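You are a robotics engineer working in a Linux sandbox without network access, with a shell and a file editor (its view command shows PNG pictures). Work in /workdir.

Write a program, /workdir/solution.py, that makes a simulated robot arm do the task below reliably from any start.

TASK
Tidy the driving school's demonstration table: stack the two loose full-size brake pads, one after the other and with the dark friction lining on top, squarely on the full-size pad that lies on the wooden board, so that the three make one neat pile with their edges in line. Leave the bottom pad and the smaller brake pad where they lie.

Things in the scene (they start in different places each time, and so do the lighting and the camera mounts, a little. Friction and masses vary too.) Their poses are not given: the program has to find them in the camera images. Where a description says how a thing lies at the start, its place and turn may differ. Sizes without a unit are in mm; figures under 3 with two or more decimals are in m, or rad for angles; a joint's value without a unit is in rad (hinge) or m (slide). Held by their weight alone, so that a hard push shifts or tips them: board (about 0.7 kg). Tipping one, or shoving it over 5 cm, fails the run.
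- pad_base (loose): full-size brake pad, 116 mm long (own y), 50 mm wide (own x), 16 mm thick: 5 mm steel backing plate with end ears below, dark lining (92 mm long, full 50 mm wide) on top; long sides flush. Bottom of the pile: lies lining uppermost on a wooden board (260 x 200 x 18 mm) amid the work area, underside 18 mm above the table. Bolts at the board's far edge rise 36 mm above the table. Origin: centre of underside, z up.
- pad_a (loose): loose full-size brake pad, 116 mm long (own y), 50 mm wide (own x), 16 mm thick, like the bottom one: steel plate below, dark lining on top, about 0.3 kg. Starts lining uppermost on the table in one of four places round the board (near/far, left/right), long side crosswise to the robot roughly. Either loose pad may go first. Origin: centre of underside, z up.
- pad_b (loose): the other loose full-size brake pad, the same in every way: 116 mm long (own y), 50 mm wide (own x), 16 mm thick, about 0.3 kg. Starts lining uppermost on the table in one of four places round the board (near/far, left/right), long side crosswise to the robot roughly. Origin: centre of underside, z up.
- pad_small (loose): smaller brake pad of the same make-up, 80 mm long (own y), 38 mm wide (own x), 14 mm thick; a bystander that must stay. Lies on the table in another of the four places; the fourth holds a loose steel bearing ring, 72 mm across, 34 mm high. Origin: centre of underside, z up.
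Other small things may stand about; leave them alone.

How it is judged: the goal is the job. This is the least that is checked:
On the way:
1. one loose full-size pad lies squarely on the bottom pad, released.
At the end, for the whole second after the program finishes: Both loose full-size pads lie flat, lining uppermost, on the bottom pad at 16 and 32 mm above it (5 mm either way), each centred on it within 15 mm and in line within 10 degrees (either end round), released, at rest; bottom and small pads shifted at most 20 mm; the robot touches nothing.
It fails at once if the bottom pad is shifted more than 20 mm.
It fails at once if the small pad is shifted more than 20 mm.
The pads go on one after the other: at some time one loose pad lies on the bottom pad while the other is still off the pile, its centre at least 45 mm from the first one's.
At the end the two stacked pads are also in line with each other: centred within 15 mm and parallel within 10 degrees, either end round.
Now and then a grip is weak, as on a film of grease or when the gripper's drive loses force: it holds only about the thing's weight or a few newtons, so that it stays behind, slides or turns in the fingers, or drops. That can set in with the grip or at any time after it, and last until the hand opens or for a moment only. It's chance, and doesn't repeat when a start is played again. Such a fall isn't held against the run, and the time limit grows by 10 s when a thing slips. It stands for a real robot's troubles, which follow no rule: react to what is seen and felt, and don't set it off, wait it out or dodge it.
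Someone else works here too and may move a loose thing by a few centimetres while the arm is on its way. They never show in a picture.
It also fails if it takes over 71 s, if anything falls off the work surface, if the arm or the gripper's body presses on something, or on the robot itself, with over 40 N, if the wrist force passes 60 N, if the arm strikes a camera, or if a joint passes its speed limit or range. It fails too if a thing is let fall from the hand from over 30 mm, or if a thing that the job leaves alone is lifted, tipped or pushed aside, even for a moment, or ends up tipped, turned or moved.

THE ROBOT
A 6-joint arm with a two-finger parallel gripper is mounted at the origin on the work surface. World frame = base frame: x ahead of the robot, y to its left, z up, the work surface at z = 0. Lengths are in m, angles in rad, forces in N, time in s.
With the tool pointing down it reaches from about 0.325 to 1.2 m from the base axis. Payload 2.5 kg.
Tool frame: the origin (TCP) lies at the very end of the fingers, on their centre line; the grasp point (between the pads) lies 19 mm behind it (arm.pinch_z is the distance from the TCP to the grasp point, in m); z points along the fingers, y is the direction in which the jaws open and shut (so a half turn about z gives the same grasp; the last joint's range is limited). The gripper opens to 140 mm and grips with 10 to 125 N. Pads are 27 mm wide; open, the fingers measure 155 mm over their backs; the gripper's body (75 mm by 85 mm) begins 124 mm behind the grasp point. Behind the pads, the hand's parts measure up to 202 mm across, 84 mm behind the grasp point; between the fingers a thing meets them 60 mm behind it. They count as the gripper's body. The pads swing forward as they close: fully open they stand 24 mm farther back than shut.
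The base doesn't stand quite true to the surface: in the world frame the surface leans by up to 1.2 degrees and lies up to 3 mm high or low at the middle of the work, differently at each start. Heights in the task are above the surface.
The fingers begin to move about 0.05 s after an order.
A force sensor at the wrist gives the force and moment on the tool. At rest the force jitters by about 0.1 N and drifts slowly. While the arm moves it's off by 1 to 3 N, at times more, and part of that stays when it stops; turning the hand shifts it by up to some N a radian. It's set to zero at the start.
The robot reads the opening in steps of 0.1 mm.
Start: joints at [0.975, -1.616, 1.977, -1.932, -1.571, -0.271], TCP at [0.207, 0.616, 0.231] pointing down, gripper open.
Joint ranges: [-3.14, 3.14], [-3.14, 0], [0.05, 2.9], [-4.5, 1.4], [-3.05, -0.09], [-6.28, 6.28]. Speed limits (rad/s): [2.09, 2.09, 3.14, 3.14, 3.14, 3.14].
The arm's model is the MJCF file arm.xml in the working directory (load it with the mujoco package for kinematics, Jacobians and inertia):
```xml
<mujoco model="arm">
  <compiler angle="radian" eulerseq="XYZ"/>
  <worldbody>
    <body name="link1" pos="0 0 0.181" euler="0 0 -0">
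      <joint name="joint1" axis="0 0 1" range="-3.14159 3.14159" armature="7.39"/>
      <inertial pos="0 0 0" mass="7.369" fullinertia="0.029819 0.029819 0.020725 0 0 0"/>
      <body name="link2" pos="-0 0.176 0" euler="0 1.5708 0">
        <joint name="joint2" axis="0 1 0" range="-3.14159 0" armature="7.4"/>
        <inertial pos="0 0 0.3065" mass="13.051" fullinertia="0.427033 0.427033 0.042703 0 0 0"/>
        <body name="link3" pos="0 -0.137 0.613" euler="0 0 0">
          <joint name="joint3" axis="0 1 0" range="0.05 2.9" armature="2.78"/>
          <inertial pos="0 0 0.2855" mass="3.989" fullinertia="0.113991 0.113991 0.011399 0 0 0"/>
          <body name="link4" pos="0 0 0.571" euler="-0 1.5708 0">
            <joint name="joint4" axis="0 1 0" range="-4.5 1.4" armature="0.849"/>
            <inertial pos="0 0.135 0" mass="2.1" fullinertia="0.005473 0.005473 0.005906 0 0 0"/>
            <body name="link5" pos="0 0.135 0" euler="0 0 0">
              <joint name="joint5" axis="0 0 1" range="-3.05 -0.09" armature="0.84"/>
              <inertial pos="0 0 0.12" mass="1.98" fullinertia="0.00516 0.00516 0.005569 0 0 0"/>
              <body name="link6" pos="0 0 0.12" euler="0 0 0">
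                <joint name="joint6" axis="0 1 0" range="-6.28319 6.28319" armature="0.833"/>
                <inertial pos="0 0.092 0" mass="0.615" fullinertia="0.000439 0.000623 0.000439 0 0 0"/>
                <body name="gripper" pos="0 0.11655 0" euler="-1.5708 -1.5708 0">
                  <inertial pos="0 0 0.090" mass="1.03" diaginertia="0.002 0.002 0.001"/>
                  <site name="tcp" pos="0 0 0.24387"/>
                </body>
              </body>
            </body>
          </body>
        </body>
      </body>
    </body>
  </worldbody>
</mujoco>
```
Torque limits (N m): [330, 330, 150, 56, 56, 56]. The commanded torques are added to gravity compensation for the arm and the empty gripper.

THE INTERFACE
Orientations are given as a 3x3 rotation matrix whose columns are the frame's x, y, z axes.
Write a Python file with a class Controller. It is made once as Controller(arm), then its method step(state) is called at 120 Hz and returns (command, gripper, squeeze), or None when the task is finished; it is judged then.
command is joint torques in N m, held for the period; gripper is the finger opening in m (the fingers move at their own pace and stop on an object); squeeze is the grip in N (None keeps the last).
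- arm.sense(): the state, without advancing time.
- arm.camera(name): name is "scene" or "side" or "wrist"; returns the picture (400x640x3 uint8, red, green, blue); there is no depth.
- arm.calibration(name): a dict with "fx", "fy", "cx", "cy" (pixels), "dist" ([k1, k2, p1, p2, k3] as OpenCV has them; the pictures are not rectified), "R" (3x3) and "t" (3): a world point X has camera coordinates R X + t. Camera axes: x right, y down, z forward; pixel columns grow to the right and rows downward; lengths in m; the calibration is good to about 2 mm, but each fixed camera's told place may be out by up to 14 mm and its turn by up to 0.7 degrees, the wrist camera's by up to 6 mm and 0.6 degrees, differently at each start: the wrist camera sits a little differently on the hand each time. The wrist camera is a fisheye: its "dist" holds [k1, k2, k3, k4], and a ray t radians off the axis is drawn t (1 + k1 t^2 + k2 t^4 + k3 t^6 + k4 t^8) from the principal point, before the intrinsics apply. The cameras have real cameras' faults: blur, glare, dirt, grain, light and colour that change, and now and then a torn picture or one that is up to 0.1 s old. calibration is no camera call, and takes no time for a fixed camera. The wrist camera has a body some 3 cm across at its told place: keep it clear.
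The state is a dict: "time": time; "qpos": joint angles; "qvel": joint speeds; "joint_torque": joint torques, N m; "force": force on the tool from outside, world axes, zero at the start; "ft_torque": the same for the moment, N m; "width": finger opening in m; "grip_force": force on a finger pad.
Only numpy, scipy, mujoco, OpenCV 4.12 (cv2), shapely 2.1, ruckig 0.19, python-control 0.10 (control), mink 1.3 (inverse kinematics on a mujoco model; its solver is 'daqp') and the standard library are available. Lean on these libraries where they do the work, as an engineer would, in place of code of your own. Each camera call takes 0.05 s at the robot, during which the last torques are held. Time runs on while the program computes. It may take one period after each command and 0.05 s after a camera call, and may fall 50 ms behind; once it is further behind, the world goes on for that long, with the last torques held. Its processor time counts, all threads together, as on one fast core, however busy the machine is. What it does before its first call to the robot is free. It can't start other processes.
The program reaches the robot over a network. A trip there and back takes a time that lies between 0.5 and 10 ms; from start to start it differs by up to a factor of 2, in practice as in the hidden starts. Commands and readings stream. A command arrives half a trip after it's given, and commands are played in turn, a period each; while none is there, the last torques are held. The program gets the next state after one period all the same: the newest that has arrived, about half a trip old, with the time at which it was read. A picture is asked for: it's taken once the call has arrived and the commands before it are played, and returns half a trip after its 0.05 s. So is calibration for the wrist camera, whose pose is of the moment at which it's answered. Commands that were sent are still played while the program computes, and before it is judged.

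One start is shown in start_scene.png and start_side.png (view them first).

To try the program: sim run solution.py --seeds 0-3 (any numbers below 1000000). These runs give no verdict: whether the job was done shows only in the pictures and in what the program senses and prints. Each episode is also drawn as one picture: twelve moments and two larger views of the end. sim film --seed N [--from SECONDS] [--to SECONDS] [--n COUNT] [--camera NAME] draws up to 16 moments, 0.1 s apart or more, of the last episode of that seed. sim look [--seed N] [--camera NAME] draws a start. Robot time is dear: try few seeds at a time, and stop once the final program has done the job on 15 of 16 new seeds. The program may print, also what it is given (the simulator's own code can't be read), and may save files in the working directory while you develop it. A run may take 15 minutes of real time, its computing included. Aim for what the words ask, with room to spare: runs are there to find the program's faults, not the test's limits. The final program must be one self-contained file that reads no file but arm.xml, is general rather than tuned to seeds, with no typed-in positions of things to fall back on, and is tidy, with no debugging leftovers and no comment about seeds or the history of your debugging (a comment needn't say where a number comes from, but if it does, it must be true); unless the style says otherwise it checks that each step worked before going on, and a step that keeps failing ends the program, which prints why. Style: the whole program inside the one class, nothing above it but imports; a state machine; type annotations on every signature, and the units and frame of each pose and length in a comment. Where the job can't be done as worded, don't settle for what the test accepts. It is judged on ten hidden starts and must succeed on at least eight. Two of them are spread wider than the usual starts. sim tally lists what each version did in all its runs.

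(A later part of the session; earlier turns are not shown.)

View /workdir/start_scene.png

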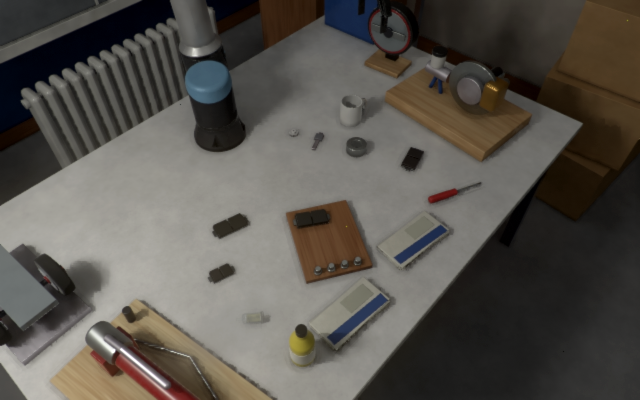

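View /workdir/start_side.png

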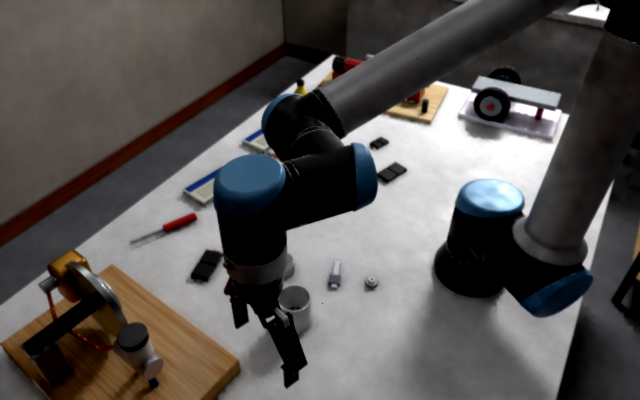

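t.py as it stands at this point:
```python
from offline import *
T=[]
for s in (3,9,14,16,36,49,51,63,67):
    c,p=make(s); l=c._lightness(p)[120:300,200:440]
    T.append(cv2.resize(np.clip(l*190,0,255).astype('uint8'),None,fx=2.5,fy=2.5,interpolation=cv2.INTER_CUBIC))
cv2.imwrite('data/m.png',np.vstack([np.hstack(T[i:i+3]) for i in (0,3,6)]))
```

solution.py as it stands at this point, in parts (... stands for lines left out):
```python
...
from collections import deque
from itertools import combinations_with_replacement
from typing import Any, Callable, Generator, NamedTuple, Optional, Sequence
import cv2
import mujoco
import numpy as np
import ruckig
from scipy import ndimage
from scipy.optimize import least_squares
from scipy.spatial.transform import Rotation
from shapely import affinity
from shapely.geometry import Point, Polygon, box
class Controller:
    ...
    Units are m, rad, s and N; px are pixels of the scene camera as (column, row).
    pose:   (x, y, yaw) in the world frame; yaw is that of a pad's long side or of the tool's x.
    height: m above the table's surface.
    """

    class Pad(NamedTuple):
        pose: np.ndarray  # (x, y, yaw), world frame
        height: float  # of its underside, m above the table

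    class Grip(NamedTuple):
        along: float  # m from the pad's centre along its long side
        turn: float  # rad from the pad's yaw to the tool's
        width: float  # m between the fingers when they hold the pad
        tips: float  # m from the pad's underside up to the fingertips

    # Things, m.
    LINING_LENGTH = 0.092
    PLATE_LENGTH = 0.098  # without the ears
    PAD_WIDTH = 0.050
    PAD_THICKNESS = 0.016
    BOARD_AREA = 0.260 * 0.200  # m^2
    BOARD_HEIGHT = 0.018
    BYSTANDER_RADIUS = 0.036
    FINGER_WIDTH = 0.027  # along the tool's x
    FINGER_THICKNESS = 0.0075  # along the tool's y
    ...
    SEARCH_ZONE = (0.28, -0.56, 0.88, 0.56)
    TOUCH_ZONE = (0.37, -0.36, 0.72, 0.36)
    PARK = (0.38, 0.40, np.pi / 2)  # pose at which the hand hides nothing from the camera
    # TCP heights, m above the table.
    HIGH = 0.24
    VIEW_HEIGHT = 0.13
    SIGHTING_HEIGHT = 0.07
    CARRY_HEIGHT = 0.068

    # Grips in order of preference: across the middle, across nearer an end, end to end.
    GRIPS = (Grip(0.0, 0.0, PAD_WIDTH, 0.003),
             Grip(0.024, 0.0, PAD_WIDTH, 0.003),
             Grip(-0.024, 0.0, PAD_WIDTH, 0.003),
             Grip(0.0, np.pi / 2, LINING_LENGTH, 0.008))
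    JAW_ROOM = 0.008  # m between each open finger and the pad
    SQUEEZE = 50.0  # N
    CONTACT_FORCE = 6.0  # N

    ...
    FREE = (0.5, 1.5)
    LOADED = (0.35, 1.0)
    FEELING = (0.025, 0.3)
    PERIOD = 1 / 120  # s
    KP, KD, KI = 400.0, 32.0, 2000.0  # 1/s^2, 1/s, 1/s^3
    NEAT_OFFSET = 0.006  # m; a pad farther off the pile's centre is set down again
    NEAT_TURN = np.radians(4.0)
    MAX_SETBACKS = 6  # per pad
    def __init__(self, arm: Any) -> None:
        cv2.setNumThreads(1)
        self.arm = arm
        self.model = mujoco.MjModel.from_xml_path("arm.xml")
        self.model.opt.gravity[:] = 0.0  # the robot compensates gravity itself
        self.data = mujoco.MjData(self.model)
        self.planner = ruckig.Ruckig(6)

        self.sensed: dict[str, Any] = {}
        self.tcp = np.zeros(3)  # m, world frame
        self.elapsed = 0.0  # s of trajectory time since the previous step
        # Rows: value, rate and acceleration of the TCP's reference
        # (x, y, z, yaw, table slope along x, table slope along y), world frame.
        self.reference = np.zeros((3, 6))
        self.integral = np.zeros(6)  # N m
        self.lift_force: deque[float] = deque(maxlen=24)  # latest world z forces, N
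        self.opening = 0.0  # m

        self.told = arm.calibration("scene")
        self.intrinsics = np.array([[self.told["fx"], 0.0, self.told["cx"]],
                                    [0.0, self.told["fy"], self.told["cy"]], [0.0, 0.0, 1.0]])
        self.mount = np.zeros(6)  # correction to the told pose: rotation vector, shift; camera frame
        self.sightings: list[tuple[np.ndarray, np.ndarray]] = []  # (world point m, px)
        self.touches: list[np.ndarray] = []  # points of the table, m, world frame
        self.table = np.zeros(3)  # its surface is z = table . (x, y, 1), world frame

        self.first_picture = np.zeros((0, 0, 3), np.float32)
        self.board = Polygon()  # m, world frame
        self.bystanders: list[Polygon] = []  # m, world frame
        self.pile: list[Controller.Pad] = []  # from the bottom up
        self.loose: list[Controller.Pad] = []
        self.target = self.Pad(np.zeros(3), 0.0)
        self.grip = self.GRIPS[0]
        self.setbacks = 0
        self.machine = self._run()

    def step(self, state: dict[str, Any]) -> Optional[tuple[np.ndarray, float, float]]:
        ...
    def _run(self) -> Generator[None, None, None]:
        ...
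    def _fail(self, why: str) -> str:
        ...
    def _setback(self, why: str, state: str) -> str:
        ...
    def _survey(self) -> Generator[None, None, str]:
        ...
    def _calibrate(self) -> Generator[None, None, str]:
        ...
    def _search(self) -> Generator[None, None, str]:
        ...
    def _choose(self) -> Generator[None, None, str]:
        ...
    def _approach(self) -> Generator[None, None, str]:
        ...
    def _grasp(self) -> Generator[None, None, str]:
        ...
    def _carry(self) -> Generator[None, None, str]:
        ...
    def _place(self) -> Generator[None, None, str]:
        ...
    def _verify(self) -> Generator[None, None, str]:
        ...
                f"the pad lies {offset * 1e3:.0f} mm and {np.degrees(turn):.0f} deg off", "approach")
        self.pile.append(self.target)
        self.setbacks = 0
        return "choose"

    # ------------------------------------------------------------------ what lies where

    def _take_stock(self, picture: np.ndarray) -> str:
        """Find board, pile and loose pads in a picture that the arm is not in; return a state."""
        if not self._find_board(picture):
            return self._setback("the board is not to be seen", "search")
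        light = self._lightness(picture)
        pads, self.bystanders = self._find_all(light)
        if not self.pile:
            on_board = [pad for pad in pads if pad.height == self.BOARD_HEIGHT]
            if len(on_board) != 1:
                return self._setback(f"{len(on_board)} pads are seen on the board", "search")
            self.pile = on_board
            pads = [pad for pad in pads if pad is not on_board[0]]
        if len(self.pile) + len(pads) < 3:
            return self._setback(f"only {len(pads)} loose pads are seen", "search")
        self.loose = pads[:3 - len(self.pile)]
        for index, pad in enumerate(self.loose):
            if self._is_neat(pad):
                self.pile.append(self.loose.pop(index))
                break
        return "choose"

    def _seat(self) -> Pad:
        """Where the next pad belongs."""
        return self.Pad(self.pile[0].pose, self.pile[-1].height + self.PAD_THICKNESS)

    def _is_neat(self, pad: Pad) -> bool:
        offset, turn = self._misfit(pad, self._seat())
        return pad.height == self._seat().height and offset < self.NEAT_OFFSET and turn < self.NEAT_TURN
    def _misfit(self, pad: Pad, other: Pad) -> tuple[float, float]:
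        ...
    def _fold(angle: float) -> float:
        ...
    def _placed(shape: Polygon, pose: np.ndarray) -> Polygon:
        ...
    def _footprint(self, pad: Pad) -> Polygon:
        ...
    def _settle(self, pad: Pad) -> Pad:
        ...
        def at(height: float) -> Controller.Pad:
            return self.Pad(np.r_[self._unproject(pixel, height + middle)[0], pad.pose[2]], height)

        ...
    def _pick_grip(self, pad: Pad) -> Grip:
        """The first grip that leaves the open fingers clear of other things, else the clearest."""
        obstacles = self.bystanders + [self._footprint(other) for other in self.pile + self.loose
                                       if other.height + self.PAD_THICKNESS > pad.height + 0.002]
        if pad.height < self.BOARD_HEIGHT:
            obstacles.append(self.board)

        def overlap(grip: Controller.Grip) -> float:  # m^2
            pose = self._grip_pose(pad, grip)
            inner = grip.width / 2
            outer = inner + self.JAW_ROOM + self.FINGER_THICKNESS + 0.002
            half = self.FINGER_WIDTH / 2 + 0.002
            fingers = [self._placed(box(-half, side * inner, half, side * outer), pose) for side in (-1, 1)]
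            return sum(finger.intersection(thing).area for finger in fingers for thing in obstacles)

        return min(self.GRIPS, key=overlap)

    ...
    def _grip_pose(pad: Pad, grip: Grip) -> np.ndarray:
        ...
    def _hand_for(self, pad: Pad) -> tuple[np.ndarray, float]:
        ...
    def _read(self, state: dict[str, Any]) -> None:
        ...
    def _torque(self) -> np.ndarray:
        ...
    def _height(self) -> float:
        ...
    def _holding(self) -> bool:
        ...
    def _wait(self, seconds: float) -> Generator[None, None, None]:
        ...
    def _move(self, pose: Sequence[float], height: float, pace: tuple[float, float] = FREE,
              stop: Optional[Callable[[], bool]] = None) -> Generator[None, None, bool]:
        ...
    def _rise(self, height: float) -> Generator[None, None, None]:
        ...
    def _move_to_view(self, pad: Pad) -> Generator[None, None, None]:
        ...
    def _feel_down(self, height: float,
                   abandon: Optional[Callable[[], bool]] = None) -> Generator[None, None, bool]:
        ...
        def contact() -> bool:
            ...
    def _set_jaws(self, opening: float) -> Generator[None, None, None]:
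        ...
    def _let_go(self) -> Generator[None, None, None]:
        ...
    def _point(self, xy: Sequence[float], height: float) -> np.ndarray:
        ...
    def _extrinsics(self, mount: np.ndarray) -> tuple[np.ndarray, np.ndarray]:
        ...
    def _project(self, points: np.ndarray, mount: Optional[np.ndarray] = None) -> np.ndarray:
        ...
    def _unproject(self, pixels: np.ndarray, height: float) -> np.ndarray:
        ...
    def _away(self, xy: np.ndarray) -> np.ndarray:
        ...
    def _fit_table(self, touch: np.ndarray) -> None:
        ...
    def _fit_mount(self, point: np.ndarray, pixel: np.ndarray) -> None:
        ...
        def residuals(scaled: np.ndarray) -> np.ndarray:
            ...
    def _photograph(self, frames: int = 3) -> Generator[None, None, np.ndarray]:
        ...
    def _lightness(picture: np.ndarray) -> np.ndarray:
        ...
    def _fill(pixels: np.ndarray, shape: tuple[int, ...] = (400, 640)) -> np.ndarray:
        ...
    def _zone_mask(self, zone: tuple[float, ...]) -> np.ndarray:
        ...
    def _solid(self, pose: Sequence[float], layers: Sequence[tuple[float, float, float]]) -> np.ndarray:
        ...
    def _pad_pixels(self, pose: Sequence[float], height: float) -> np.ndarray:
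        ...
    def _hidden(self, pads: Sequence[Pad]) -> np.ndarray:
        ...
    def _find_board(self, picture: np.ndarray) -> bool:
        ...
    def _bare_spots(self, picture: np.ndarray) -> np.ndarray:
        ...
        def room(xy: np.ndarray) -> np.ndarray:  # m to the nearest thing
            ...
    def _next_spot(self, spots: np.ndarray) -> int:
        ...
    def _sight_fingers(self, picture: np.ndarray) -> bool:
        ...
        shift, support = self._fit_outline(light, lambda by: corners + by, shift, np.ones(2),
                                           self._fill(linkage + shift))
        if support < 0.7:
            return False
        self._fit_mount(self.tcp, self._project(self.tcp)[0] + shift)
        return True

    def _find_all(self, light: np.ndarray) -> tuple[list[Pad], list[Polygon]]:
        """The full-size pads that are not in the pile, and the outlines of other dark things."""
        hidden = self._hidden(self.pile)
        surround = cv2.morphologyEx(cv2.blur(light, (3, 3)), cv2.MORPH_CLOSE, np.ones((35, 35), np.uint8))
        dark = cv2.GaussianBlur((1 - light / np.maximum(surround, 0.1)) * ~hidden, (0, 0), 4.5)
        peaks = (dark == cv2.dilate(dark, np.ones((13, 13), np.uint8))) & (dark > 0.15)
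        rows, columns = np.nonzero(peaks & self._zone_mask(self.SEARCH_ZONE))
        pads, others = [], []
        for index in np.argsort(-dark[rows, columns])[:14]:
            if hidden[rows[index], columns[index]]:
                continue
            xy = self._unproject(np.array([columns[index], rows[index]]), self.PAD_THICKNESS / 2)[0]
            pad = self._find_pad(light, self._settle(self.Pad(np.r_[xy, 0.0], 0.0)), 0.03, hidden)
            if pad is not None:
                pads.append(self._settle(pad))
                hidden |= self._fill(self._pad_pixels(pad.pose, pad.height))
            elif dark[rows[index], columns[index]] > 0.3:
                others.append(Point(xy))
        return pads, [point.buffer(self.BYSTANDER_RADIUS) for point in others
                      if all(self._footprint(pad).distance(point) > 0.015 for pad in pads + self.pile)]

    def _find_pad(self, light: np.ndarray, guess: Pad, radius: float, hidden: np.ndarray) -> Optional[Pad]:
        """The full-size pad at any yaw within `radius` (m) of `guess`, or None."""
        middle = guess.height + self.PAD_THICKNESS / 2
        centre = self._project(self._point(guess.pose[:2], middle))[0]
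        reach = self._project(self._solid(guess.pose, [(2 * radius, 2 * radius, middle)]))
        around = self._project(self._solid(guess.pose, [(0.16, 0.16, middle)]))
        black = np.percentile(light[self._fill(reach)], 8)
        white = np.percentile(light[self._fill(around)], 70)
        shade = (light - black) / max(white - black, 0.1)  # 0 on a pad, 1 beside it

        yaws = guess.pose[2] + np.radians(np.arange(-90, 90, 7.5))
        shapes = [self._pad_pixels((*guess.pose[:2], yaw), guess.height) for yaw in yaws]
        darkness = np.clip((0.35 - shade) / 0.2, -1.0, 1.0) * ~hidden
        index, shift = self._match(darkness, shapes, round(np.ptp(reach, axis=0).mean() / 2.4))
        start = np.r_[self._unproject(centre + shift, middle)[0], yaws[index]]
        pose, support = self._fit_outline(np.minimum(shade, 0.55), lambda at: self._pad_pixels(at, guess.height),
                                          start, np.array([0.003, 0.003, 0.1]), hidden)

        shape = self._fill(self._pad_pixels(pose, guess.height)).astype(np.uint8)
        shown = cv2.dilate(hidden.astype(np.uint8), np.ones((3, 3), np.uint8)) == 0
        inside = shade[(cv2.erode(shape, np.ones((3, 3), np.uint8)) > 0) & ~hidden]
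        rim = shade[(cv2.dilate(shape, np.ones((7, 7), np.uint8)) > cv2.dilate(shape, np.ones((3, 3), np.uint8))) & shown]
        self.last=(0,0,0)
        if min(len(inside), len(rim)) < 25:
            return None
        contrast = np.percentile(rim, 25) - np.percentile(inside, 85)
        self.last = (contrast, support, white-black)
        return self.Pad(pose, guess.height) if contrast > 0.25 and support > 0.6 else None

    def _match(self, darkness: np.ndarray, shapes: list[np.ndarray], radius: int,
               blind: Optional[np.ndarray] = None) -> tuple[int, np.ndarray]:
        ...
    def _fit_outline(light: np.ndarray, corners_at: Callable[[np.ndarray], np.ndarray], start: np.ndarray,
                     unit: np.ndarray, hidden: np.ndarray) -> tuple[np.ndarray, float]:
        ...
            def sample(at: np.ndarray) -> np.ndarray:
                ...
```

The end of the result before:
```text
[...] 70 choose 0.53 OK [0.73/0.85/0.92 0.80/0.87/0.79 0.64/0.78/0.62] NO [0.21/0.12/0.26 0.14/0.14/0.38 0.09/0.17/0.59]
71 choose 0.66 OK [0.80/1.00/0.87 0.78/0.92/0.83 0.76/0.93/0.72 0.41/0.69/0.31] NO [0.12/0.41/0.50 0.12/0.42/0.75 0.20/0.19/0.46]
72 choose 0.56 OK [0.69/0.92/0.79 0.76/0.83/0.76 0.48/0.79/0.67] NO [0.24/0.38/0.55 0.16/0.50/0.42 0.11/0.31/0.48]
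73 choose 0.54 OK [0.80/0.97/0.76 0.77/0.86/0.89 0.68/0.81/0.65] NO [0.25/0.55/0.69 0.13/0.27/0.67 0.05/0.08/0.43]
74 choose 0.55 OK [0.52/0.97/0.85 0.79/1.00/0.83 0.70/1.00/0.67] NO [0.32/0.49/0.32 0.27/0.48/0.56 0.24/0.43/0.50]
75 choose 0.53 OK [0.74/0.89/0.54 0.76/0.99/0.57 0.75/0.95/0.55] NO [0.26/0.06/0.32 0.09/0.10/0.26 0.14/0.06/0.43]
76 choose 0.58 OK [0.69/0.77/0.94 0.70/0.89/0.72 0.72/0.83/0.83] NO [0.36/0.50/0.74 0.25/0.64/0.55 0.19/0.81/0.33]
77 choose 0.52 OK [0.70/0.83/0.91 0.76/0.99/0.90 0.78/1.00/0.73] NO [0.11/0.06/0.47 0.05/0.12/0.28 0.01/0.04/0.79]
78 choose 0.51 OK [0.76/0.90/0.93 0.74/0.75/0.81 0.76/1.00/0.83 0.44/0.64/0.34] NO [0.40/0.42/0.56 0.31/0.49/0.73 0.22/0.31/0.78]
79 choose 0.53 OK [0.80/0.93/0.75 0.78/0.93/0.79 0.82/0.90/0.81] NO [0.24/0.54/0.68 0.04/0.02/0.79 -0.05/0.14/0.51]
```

```bash
cd /workdir; python - <<'E'
s=open('solution.py').read()
a=s.index('    def _take_stock'); b=s.index('    def _seat(')
s=s[:a]+'''    def _take_stock(self, picture: np.ndarray) -> str:
        """Find board, pile and loose pads in a picture that the arm is not in; return a state."""
        if not self._find_board(picture):
            return self._setback("the board is not to be seen", "search")
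        pads, patches = self._find_all(self._lightness(picture))
        pile = self.pile
        if not pile:
            pile = [pad for pad in pads if pad.height == self.BOARD_HEIGHT][:1]
            pads = [pad for pad in pads if pad.height < self.BOARD_HEIGHT]
        if not pile or len(pile) + len(pads) < 3:
            return self._setback("not all three full-size pads are to be seen", "search")
        self.loose = pads[:3 - len(pile)]
        if not self.pile:
            self.pile = pile
            self.bystanders = [patch for patch in patches if all(
                self._footprint(pad).distance(patch) > 0.015 for pad in self.pile + self.loose)]
        for index, pad in enumerate(self.loose):
            if self._is_neat(pad):
                self.pile.append(self.loose.pop(index))
                break
        return "choose"

'''+s[b:]
a=s.index('    def _find_all'); b=s.index('    def _find_pad(')
s=s[:a]+'''    def _find_all(self, light: np.ndarray) -> tuple[list[Pad], list[Point]]:
        """Likely full-size pads off the pile, clearest first, and the centres (m) of all dark things."""
        hidden = self._hidden(self.pile)
        surround = cv2.morphologyEx(cv2.blur(light, (3, 3)), cv2.MORPH_CLOSE, np.ones((35, 35), np.uint8))
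        dark = cv2.GaussianBlur((1 - light / np.maximum(surround, 0.1)) * ~hidden, (0, 0), 4.5)
        peaks = (dark == cv2.dilate(dark, np.ones((13, 13), np.uint8))) & (dark > 0.15)
        pixels = np.argwhere(peaks & self._zone_mask(self.SEARCH_ZONE))
        pads, patches = [], []
        for row, column in sorted(pixels, key=lambda pixel: -dark[tuple(pixel)])[:14]:
            xy = self._unproject(np.array([column, row]), self.PAD_THICKNESS / 2)[0]
            if hidden[row, column] or any(thing.distance(Point(xy)) < 0.015 for thing in self.bystanders):
                continue
            if dark[row, column] > 0.3:
                patches.append(Point(xy))
            pad = self._find_pad(light, self._settle(self.Pad(np.r_[xy, 0.0], 0.0)), 0.03, hidden)
            if pad is not None:
                pads.append(self._settle(pad))
                hidden |= self._fill(self._pad_pixels(pad.pose, pad.height))
        return sorted(pads, key=lambda pad: -pad.clarity), patches

'''+s[b:]
s=s.replace('''        height: float  # of its underside, m above the table
''','''        height: float  # of its underside, m above the table
        clarity: float = 0.0  # how well the picture showed a full-size pad there, 0 to 1
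''')
s=s.replace("return self.Pad(np.r_[self._unproject(pixel, height + middle)[0], pad.pose[2]], height)","return pad._replace(pose=np.r_[self._unproject(pixel, height + middle)[0], pad.pose[2]], height=height)")
s=s.replace("return self.Pad(pose, guess.height) if contrast > 0.25 and support > 0.6 else None","""if contrast < 0.2 or support < 0.45:
            return None
        return self.Pad(pose, guess.height, contrast * support * min(white - black, 0.7))""")
s=s.replace("self.bystanders: list[Polygon] = []  # m, world frame","self.bystanders: list[Point] = []  # centres of things to keep clear of: m, world frame")
s=s.replace('''        obstacles = self.bystanders + [self._footprint(other) for other in self.pile + self.loose
                                       if other.height + self.PAD_THICKNESS > pad.height + 0.002]
''','''        obstacles = [self._footprint(other) for other in self.pile + self.loose
                     if other.height + self.PAD_THICKNESS > pad.height + 0.002]
        if pad.height <= self.BOARD_HEIGHT:
            obstacles += [thing.buffer(self.BYSTANDER_RADIUS) for thing in self.bystanders]
''')
s=s.replace("PAD_WIDTH, 0.003)","PAD_WIDTH, 0.004)")
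open('solution.py','w').write(s)
E
cat > devtail.py <<'E'

import pickle, time as _t
Base=Controller
class Controller(Base):
    def __init__(s,arm):
        s.log=[]; s.pics=[]; s.ev=[]; s.name='?'
        super().__init__(arm)
        for n in ('survey','calibrate','choose','approach','grasp','carry','place','verify','search'):
            def wrap(f,n=n):
                def g():
                    s.name=n; s.ev.append(f"{n[:4]}@{s.sensed['time']:.1f}"); return (yield from f())
                return g
            setattr(s,'_'+n,wrap(getattr(s,'_'+n)))
    def _photograph(s,*a):
        p=yield from super()._photograph(*a)
        s.pics.append(dict(pic=np.clip(p*150,0,255).astype('uint8'),t=s.sensed['time'],name=s.name,tcp=s.tcp,ref=s.reference.copy(),sensed=s.sensed,mount=s.mount,table=s.table,pile=[tuple(x) for x in s.pile],loose=[tuple(x) for x in s.loose],target=tuple(s.target),found=[])); return p
    def _find_pad(s,*a):
        r=super()._find_pad(*a); s.pics[-1]['found'].append((None if r is None else tuple(r),s.last))
        if s.name not in('calibrate',) and not (s.name=='search' and r is None):
            d=None if r is None else r.pose-a[1].pose
            print(f" {s.sensed['time']:.1f} {s.name}",np.round(s.last,2),None if r is None else f'h{r.height:.3f} d=({d[0]*1e3:.1f},{d[1]*1e3:.1f}) {np.degrees(s._fold(d[2])):.1f}deg')
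        return r
    def _take_stock(s,p):
        r=super()._take_stock(p)
        P,U=map(np.array,zip(*s.sightings))
        print(' stock',[(np.round(x.pose,3).tolist(),round(x.clarity,2)) for x in s.pile+s.loose],'table',np.round(s.table,4),'resid',np.round((s._project(P)-U).ravel(),2),'raw',np.round((s._project(P,np.zeros(6))-U).ravel(),1)); return r
    def _feel_down(s,h,*a):
        r=yield from super()._feel_down(h,*a)
        s.ev.append(f"[{'hit' if r else 'free'} {(s._height()-h)*1e3:.1f}]"); return r
    def _pick_grip(s,p):
        g=super()._pick_grip(p); s.ev.append(f'grip{s.GRIPS.index(g)}'); return g
    def _run(s):
        yield from super()._run()
        if s.pile:
            p=s.pile[0].pose; u=np.array([np.cos(s.reference[0,3]),np.sin(s.reference[0,3])]); s.opening=0.14
            yield from s._move((*(p[:2]-0.04*u),p[2]),0.07); yield from s._wait(0.2)
    def step(s,st):
        r=super().step(st)
        s.log.append((st['time'],*s.tcp,*s.reference[0,:4],*st['force'],st['width'],st['grip_force'],*st['ft_torque']))
        if r is None:
            print(' '.join(s.ev))
            pickle.dump(dict(log=np.array(s.log),pics=s.pics,told=s.told,ev=s.ev,sight=s.sightings),open(f"/workdir/data/r_{s.told['t'][0]:.5f}.pkl",'wb')); print(f"r_{s.told['t'][0]:.5f}")
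        return r
E
python offline.py | grep -v choose; cat solution.py devtail.py > dev.py; sim run dev.py --seeds 5,16
```

```text
seed 5: stopped at 27.50 s: the force at the wrist passed 60 N (27.5 s, 0.38 s of it while the program computed)
  peaks (forces smoothed over 0.04 s; joint_speed as a share of its limit): {'wrist_N': 60.91, 'joint_speed': 0.7}
  printed:
     stock [([0.594, 0.002, 1.155], np.float32(0.38)), ([0.5, 0.356, -1.257], np.float32(0.54)), ([0.565, -0.309, 1.384], np.float32(0.4))] table [-0.0006  0.0171 -0.0003] resid [ 0.14  0.13 -0.02 -0.11 -0.1  -0.02] raw [ 3.4 -0.3  3.3 -0.5  3.  -0.9]
     15.0 approach [0.74 0.64 0.96] h0.000 d=(-1.0,-0.3) 0.5deg
     22.5 verify [0 0 0] None
    22.5 s: the pad is not on the pile
     24.2 search [0.73 1.   0.83] h0.000 d=(-3.1,2.4) -72.0deg
     24.2 search [0.45 0.67 0.79] h0.000 d=(12.6,11.5) 9.1deg
     stock [([0.594, 0.002, 1.155], np.float32(0.38)), ([0.5, 0.356, -1.257], np.float32(0.51)), ([0.422, -0.219, 0.158], np.float32(0.21))] table [-0.0006  0.0171 -0.0003] resid [ 0.14  0.13 -0.02 -0.11 -0.1  -0.02] raw [ 3.4 -0.3  3.3 -0.5  3.  -0.9]
     26.3 approach [0.56 0.68 0.68] h0.000 d=(-0.0,0.2) 0.5deg
seed 16: ran (66.33 s, 0.24 s of it while the program computed)
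  peaks (forces smoothed over 0.04 s; joint_speed as a share of its limit): {'wrist_N': 23.23, 'joint_speed': 0.66}; upsets: ['pad_a was moved 20 mm at 6.2 s']
  printed:
     stock [([0.51, 0.038, 0.595], np.float32(0.48)), ([0.541, 0.329, -0.993], np.float32(0.41)), ([0.297, 0.477, 1.035], np.float32(0.04))] table [-0.0034 -0.0082  0.0042] resid [ 0.04  0.02 -0.09  0.01  0.03 -0.03] raw [-4.2  0.6 -5.6  0.5 -5.2  0.9]
     15.1 approach [0.63 1.   0.65] h0.000 d=(-0.0,-0.2) -0.2deg
     22.6 verify [0.48 0.78 0.71] h0.034 d=(-5.3,-12.4) -0.1deg
    22.6 s: the pad lies 14 mm and 0 deg off
     23.3 approach [0.47 0.78 0.71] h0.034 d=(-0.5,-0.1) 0.1deg
     29.6 verify [0.61 0.87 0.7 ] h0.034 d=(16.8,2.9) 1.0deg
    29.6 s: the pad lies 17 mm and 1 deg off
     30.3 approach [0.62 0.84 0.69] h0.034 d=(0.0,0.1) 0.0deg
     36.6 verify [0.53 0.82 0.71] h0.034 d=(-4.7,-12.6) -1.6deg
    36.6 s: the pad lies 13 mm and 2 deg off
     37.4 approach [0.53 0.84 0.71] h0.034 d=(-0.1,-0.1) 0.0deg
    40.0 s: the pad slipped out of the fingers
     42.2 search [0.48 0.69 0.68] h0.000 d=(-2.4,-8.4) -76.2deg
     42.2 search [0.41 0.82 0.72] h0.026 d=(30.7,28.4) 33.0deg
     stock [([0.51, 0.038, 0.595], np.float32(0.48)), ([0.505, 0.021, 0.576], np.float32(0.23)), ([0.629, -0.377, -1.33], np.float32(0.23))] table [-0.0034 -0.0082  0.0042] resid [ 0.04  0.02 -0.09  0.01  0.03 -0.03] raw [-4.2  0.6 -5.6  0.5 -5.2  0.9]
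     43.8 approach [0.55 0.71 0.7 ] h0.034 d=(2.9,1.4) -0.1deg
     50.1 verify [0.72 0.92 0.71] h0.034 d=(12.3,-1.5) 1.4deg
    50.1 s: the pad lies 12 mm and 1 deg off
     50.8 approach [0.72 0.89 0.7 ] h0.034 d=(0.1,0.4) 0.1deg
     57.1 verify [0.47 0.78 0.71] h0.034 d=(-5.2,-12.5) -0.5deg
    57.1 s: the pad lies 14 mm and 1 deg off
     57.9 approach [0.46 0.82 0.7 ] h0.034 d=(-0.1,-0.3) -0.0deg
     64.1 verify [0.69 0.82 0.7 ] h0.034 d=(15.8,1.2) 0.6deg
    64.1 s: giving up: too many setbacks with one pad, the last: the pad lies 16 mm and 1 deg off
    surv@0.0 cali@0.6 [hit 25.1] [hit 31.0] [hit 24.0] choo@12.8 appr@12.9 gras@15.1 grip0 [free 0.0] carr@17.5 plac@19.6 [hit 5.4] veri@21.5 appr@22.6 gras@23.3 grip0 [free 0.0] carr@25.7 plac@26.6 [hit 5.4] veri@28.5 appr@29.6 gras@30.3 grip0 [free 0.0] carr@32.8 plac@33.7 [hit 5.5] veri@35.6 appr@36.6 gras@37.4 grip0 [free 0.0] carr@39.8 sear@40.0 choo@42.2 appr@42.2 gras@43.8 grip0 [free 0.1] carr@46.2 plac@47.1 [hit 5.4] veri@49.1 appr@50.1 gras@50.8 grip0 [free 0.0] carr@53.3 plac@54.1 [hit 5.4] veri@56.1 appr@57.1 gras@57.9 grip0 [free 0.0] carr@60.3 plac@61.2 [hit 5.4] veri@63.1
    r_-0.40916
seed 5 drawn, picture: /workdir/pics/film_6_5.png
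seed 16 drawn, picture: /workdir/pics/film_6_16.png
2 run
Traceback (most recent call last):
  File "/workdir/offline.py", line 32, in <module>
    if not b.is_empty: cv2.polylines(im,[T(c._project(np.array([c._point(xy,0.015) for xy in b.exterior.coords])))],True,(255,0,0),1,cv2.LINE_AA,4)
                                                                                             ^^^^^^^^^^
AttributeError: 'Point' object has no attribute 'exterior'
```

View /workdir/pics/film_6_5.png

```bash
cd /workdir; sim film --seed 16 --from 15 --to 22.6 --n 12 --camera wrist; cat > show.py <<'E'
import pickle,sys,numpy as np,cv2
from solution import Controller
def load(n):
    D=pickle.load(open(f'data/{n}.pkl','rb'))
    class Arm:
        def calibration(s,n): return D['told']
    return D,Controller(Arm())
def setup(c,p):
    c.mount=p['mount'];c.table=p['table'];c.tcp=p['tcp'];c.reference=p['ref'];c.sensed=p['sensed']
    c.pile=[c.Pad(*x) for x in p['pile']];c.loose=[c.Pad(*x) for x in p['loose']];c.target=c.Pad(*p['target'])
    return p['pic'].astype(np.float32)/150
if __name__=='__main__':
  tiles=[]
  for n in sys.argv[1:]:
    D,c=load(n)
    for p in D['pics'][1:]:
        pic=setup(c,p); F=[c.Pad(*f[0]) for f in p['found'] if f[0] is not None]
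        ctr=c._project(c.tcp)[0] if p['name']=='calibrate' else c._project(c._point(c.target.pose[:2] if p['name']=='approach' else c.pile[0].pose[:2],.03))[0]
        o=np.round(ctr-37).astype(int); im=cv2.resize(np.clip(pic[o[1]:o[1]+75,o[0]:o[0]+75,::-1]**.7*220,0,255).astype('uint8'),None,fx=4,fy=4,interpolation=cv2.INTER_CUBIC)
        T=lambda q:np.round(((q-o+.5)*4-.5)*16).astype(np.int32)
        for L,col in((c.pile,(0,255,0)),(F if p['name']!='calibrate' else [],(0,255,255))):
            for x in L: cv2.polylines(im,[cv2.convexHull(T(c._pad_pixels(x.pose,x.height)))],True,col,1,cv2.LINE_AA,4)
        cv2.putText(im,f"{p['name']} {p['t']:.1f}",(5,20),0,.6,(0,0,255),2); tiles.append(im)
  while len(tiles)%6: tiles.append(tiles[0]*0)
  cv2.imwrite('data/m.png',np.vstack([np.hstack(tiles[i:i+6]) for i in range(0,len(tiles),6)]))
E
python show.py r_-0.40916; python -c "
import pickle,numpy as np
np.set_printoptions(precision=4,suppress=True,linewidth=170)
L=pickle.load(open('data/r_-0.40916.pkl','rb'))['log']
for a,b,k in((3.5,5,6),(16.2,21.8,8),(39.2,40.3,4)): print(L[(L[:,0]>a)&(L[:,0]<b)][::k][:,[0,1,2,3,6,7,8,9,10,11,12,13,14]])"
```

View /workdir/data/m.png

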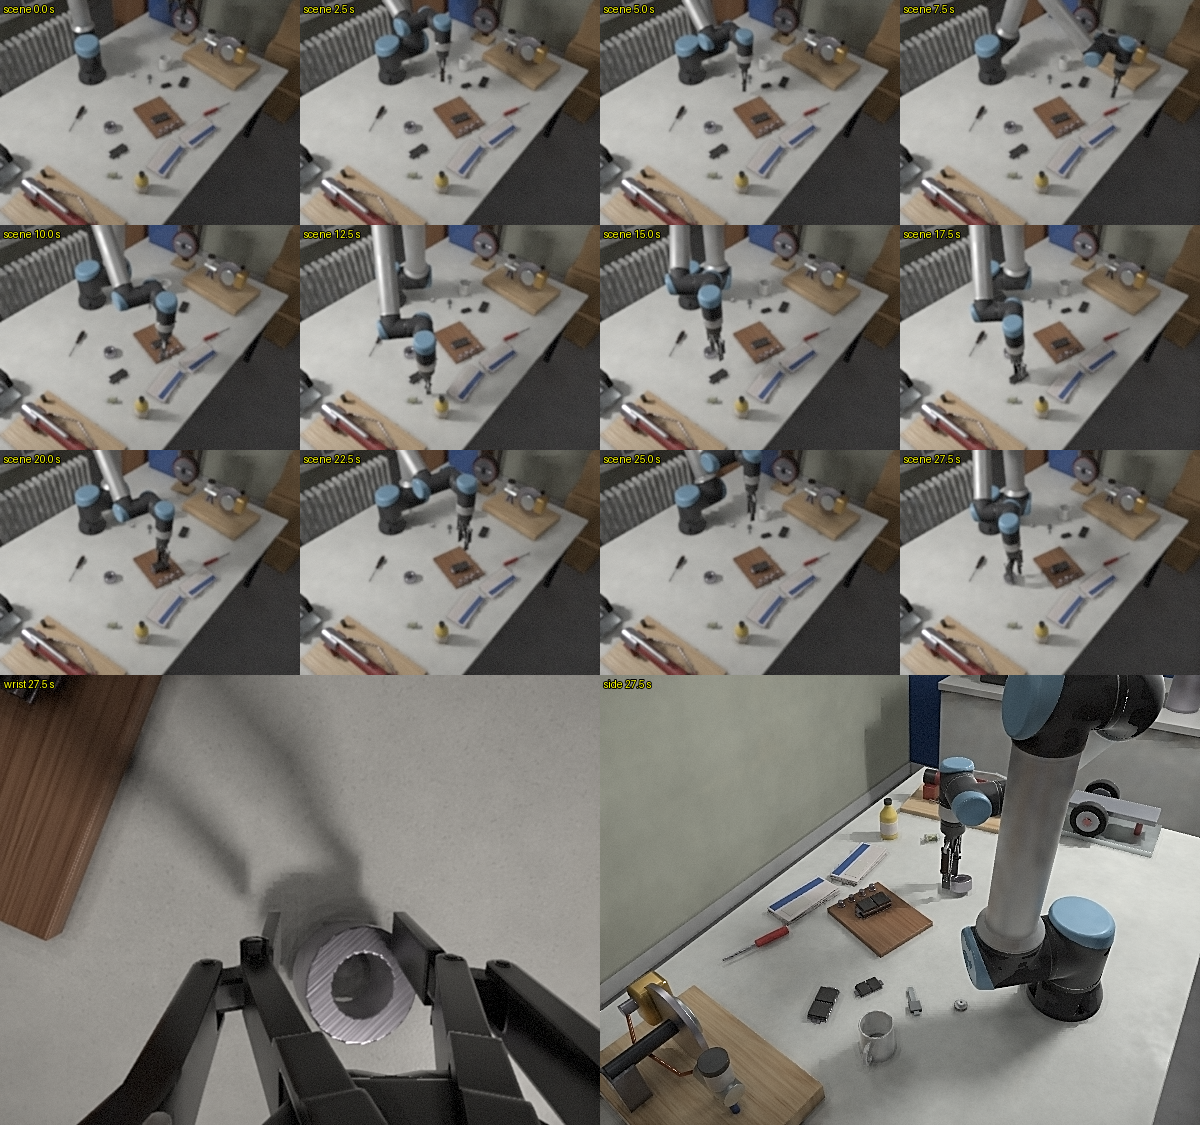

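```text
picture: /workdir/pics/part_1_16.png
[[ 3.5083  0.4053  0.3331  0.0189  0.0189  0.614  -2.2092  0.4832  0.0707  0.      0.      0.031   0.0914]
 [ 3.5583  0.4053  0.333   0.0177  0.0178  0.614  -2.1194  0.8118  0.5251  0.      0.      0.0223  0.1019]
 [ 3.6083  0.4053  0.3331  0.0165  0.0165  0.614  -2.1763  0.4939  0.0782  0.      0.      0.0215  0.0956]
 [ 3.6583  0.4052  0.333   0.0153  0.0153  0.614  -2.6015  0.3736  0.087   0.      0.      0.0233  0.0887]
 [ 3.7083  0.4052  0.3331  0.014   0.014   0.614  -2.4683  0.4707  0.1318  0.      0.      0.0094  0.1213]
 [ 3.7583  0.4052  0.3331  0.0128  0.0128  0.614  -2.4202  0.2033  0.3699  0.      0.      0.0235  0.0849]
 [ 3.8083  0.4052  0.3331  0.0115  0.0115  0.614  -2.1232  0.4047 -0.0697  0.      0.      0.0142  0.0948]
 [ 3.8583  0.4052  0.3331  0.0103  0.0103  0.614  -2.4773  0.1868  0.7393  0.      0.      0.0162  0.0947]
 [ 3.9083  0.4052  0.3331  0.009   0.009   0.614  -2.7822 -0.1438  0.0237  0.      0.      0.0044  0.1257]
 [ 3.9583  0.4052  0.3331  0.0078  0.0078  0.614  -2.3622  0.6083  0.2168  0.      0.      0.031   0.0873]
 [ 4.0083  0.4052  0.3331  0.0065  0.0065  0.614  -2.5586  0.7575 -0.0051  0.      0.      0.0256  0.1104]
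 [ 4.0583  0.4052  0.3331  0.0053  0.0053  0.614  -2.5544  0.4385 -0.3186  0.      0.      0.0168  0.1099]
 [ 4.1083  0.4052  0.3331  0.004   0.004   0.614  -2.5805  0.7524  0.1095  0.      0.      0.0159  0.1095]
 [ 4.1583  0.4053  0.3331  0.0028  0.0028  0.614  -2.2494  0.3628 -0.3998  0.      0.      0.0256  0.111 ]
 [ 4.2083  0.4053  0.3331  0.0015  0.0015  0.614  -1.9722  0.4086 -0.144   0.      0.      0.0313  0.091 ]
 [ 4.2583  0.4053  0.333   0.0003  0.0003  0.614  -2.6217  0.9109  0.3674  0.      0.      0.0219  0.0803]
 [ 4.3083  0.4053  0.333   0.0003  0.0003  0.614  -0.7935  1.185   0.0834  0.      0.0261  0.1214 -0.1252]
 [ 4.3583  0.4051  0.333   0.002   0.0021  0.614  -2.4139  1.2154 -2.0664  0.      0.      0.0335  0.1206]
 [ 4.4083  0.4051  0.333   0.0067  0.0068  0.614  -3.4174 -0.0412 -2.5305  0.      0.      0.0196  0.1146]
 [ 4.4583  0.4053  0.3331  0.0151  0.0151  0.614  -3.336   0.7337 -0.8417  0.      0.      0.0346  0.077 ]
 [ 4.5083  0.4054  0.3332  0.0262  0.0261  0.614  -2.1616  0.2286 -0.7958  0.      0.      0.0308  0.0948]
 [ 4.5583  0.4054  0.3332  0.0383  0.0381  0.614  -1.5189  0.8649  0.999   0.      0.      0.0294  0.0928]
 [ 4.6083  0.4054  0.3332  0.0499  0.0498  0.614  -2.8628 -1.1896 -0.1281  0.      0.      0.0208  0.1194]
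 [ 4.6583  0.4054  0.3332  0.0597  0.0596  0.614  -3.8109  0.2322  2.0448  0.      0.      0.0268  0.1121]
 [ 4.7083  0.4053  0.3331  0.0662  0.0662  0.614  -2.6174  0.7256  2.3027  0.      0.      0.0307  0.1014]
 [ 4.7583  0.4052  0.3331  0.0691  0.0692  0.614  -2.3485  1.2063  1.1962  0.      0.      0.0265  0.1014]
 [ 4.8083  0.4051  0.333   0.0698  0.07    0.614  -2.1015  0.6625  0.4379  0.      0.      0.0356  0.0938]
 [ 4.8583  0.4051  0.333   0.0699  0.0701  0.614  -2.0905  0.8203 -0.0377  0.      0.      0.0953  0.1011]
 [ 4.9083  0.4051  0.3322  0.07    0.0701  0.6146 -2.0213  1.7911 -0.0728  0.      0.      0.2428  0.0863]
 [ 4.9583  0.4049  0.3292  0.0701  0.0701  0.6167 -1.5708  2.7312  0.4442  0.      0.      0.3928  0.09  ]]
[[16.2083  0.5406  0.3288 ...  0.      0.076  -0.1345]
 [16.275   0.5406  0.3288 ...  0.      0.0804 -0.1237]
 [16.3417  0.5406  0.3288 ...  0.      0.0827 -0.1493]
 ...
 [21.6083  0.5092  0.0387 ...  0.     -0.0434 -0.0061]
 [21.675   0.5074  0.041  ...  0.     -0.0837 -0.0203]
 [21.7417  0.5037  0.0454 ...  0.     -0.042   0.0034]]
[[39.2083  0.505   0.0255  0.0441  0.0441  0.5683 -2.7645  0.6246  0.0981  0.066   0.      0.0445  0.0938]
 [39.2417  0.505   0.0255  0.0433  0.0433  0.5683 -2.8666  0.8639 -0.3308  0.066   0.      0.0476  0.1096]
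 [39.275   0.505   0.0255  0.0424  0.0424  0.5683 -2.8157  0.6577 -0.0727  0.066   0.      0.0612  0.119 ]
 [39.3083  0.505   0.0255  0.0416  0.0416  0.5683 -3.0868  0.9076  0.4289  0.066   0.      0.057   0.0815]
 [39.3417  0.505   0.0255  0.0408  0.0408  0.5683 -2.5745  0.9171  0.3128  0.066   0.      0.0484  0.0884]
 [39.375   0.505   0.0255  0.0399  0.0399  0.5683 -2.3847  0.9717  0.3567  0.066   0.      0.0447  0.0983]
 [39.4083  0.505   0.0255  0.0392  0.0392  0.5683 -2.0517  0.7924  0.2879  0.066   0.      0.0383  0.0935]
 [39.4417  0.505   0.0255  0.0386  0.0386  0.5683 -2.2545  1.0141 -0.1072  0.066   0.      0.0305  0.1069]
 [39.475   0.505   0.0255  0.0382  0.0382  0.5683 -2.1659  0.8241 -0.2016  0.066   0.      0.062   0.0956]
 [39.5083  0.505   0.0255  0.038   0.0381  0.5683 -2.7619  0.9128 -0.1288  0.066   0.      0.0359  0.1144]
 [39.5417  0.505   0.0255  0.038   0.038   0.5683 -2.4289  0.7714 -0.0887  0.066   0.      0.048   0.1053]
 [39.575   0.505   0.0255  0.038   0.038   0.5683 -2.4955  1.0003  0.1201  0.066   0.      0.0431  0.0971]
 [39.6083  0.505   0.0255  0.038   0.038   0.5683 -2.4081  0.6411  0.158   0.066   0.      0.0427  0.0993]
 [39.6417  0.505   0.0256  0.038   0.038   0.5683 -2.532   2.8289  0.536   0.062   0.1954  0.4501  0.0994]
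 [39.675   0.5049  0.0258  0.038   0.038   0.5683 -3.7915  3.017   2.6492  0.0541  1.325   0.9171  0.6223]
 [39.7083  0.5054  0.0255  0.0384  0.038   0.5683 -8.8026  1.37   17.5442  0.0473 49.0989  0.532   2.5971]
 [39.7417  0.5056  0.0252  0.0386  0.038   0.5683 -1.7007  1.4613 -1.3583  0.0472 50.5993  0.2527 -0.0008]
 [39.775   0.5055  0.0252  0.0384  0.038   0.5683 -2.164   0.6333  5.8766  0.0472 51.2618 -0.1321 -0.0789]
 [39.8083  0.5055  0.0252  0.0384  0.038   0.5683 -3.0815  0.977   3.5854  0.0472 51.0615  0.0335  0.3136]
 [39.8417  0.5054  0.0252  0.0385  0.0382  0.5683 -2.1468  0.8384 -2.7503  0.0472 50.6578 -0.0158 -0.0299]
 [39.875   0.505   0.0254  0.0387  0.0388  0.5683 -2.5132  0.544  -4.2533  0.0472 50.5335  0.0052  0.0485]
 [39.9083  0.5045  0.0256  0.0397  0.0401  0.5683 -2.3916  0.816  -5.4235  0.0472 50.2059  0.0443  0.1112]
 [39.9417  0.5042  0.0258  0.0418  0.0425  0.5683 -2.7635  0.5062 -3.8245  0.0488 21.8007  0.0646  0.1452]
 [39.975   0.5042  0.0258  0.0451  0.0457  0.5683 -2.9228  1.1874 -1.5024  0.0494  9.5433  0.0553  0.136 ]
 [40.0083  0.5044  0.0258  0.0491  0.0496  0.5683 -2.6261  1.0531 -1.3595  0.0494  7.0806  0.181   0.2075]
 [40.0417  0.5046  0.0258  0.0535  0.0538  0.5683 -1.1439  0.7785 -0.8189  0.0441  0.      0.0585  0.088 ]
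 [40.075   0.5048  0.0257  0.0581  0.0583  0.5683 -2.6947  0.0218 -2.6973  0.0307  0.      0.0569  0.0902]
 [40.1083  0.505   0.0256  0.0632  0.0634  0.5683 -2.997   0.5231 -2.1869  0.0213  0.      0.043   0.0949]
 [40.1417  0.5051  0.0256  0.0695  0.0696  0.5683 -2.3762  0.0871 -2.3158  0.0201  0.      0.0467  0.0796]
 [40.175   0.5052  0.0255  0.077   0.077   0.5683 -2.4912  0.6672 -2.4636  0.02    0.      0.0457  0.0871]
 [40.2083  0.5053  0.0255  0.0854  0.0853  0.5683 -1.7506  1.4968 -1.0688  0.02    0.      0.0628  0.0746]
 [40.2417  0.5053  0.0255  0.0942  0.094   0.5683 -2.1002  1.2777  0.1584  0.02    0.      0.0691  0.0952]
 [40.275   0.5053  0.0255  0.1028  0.1026  0.5683 -3.7609  1.8724 -0.066   0.02    0.      0.0454  0.1083]]
```

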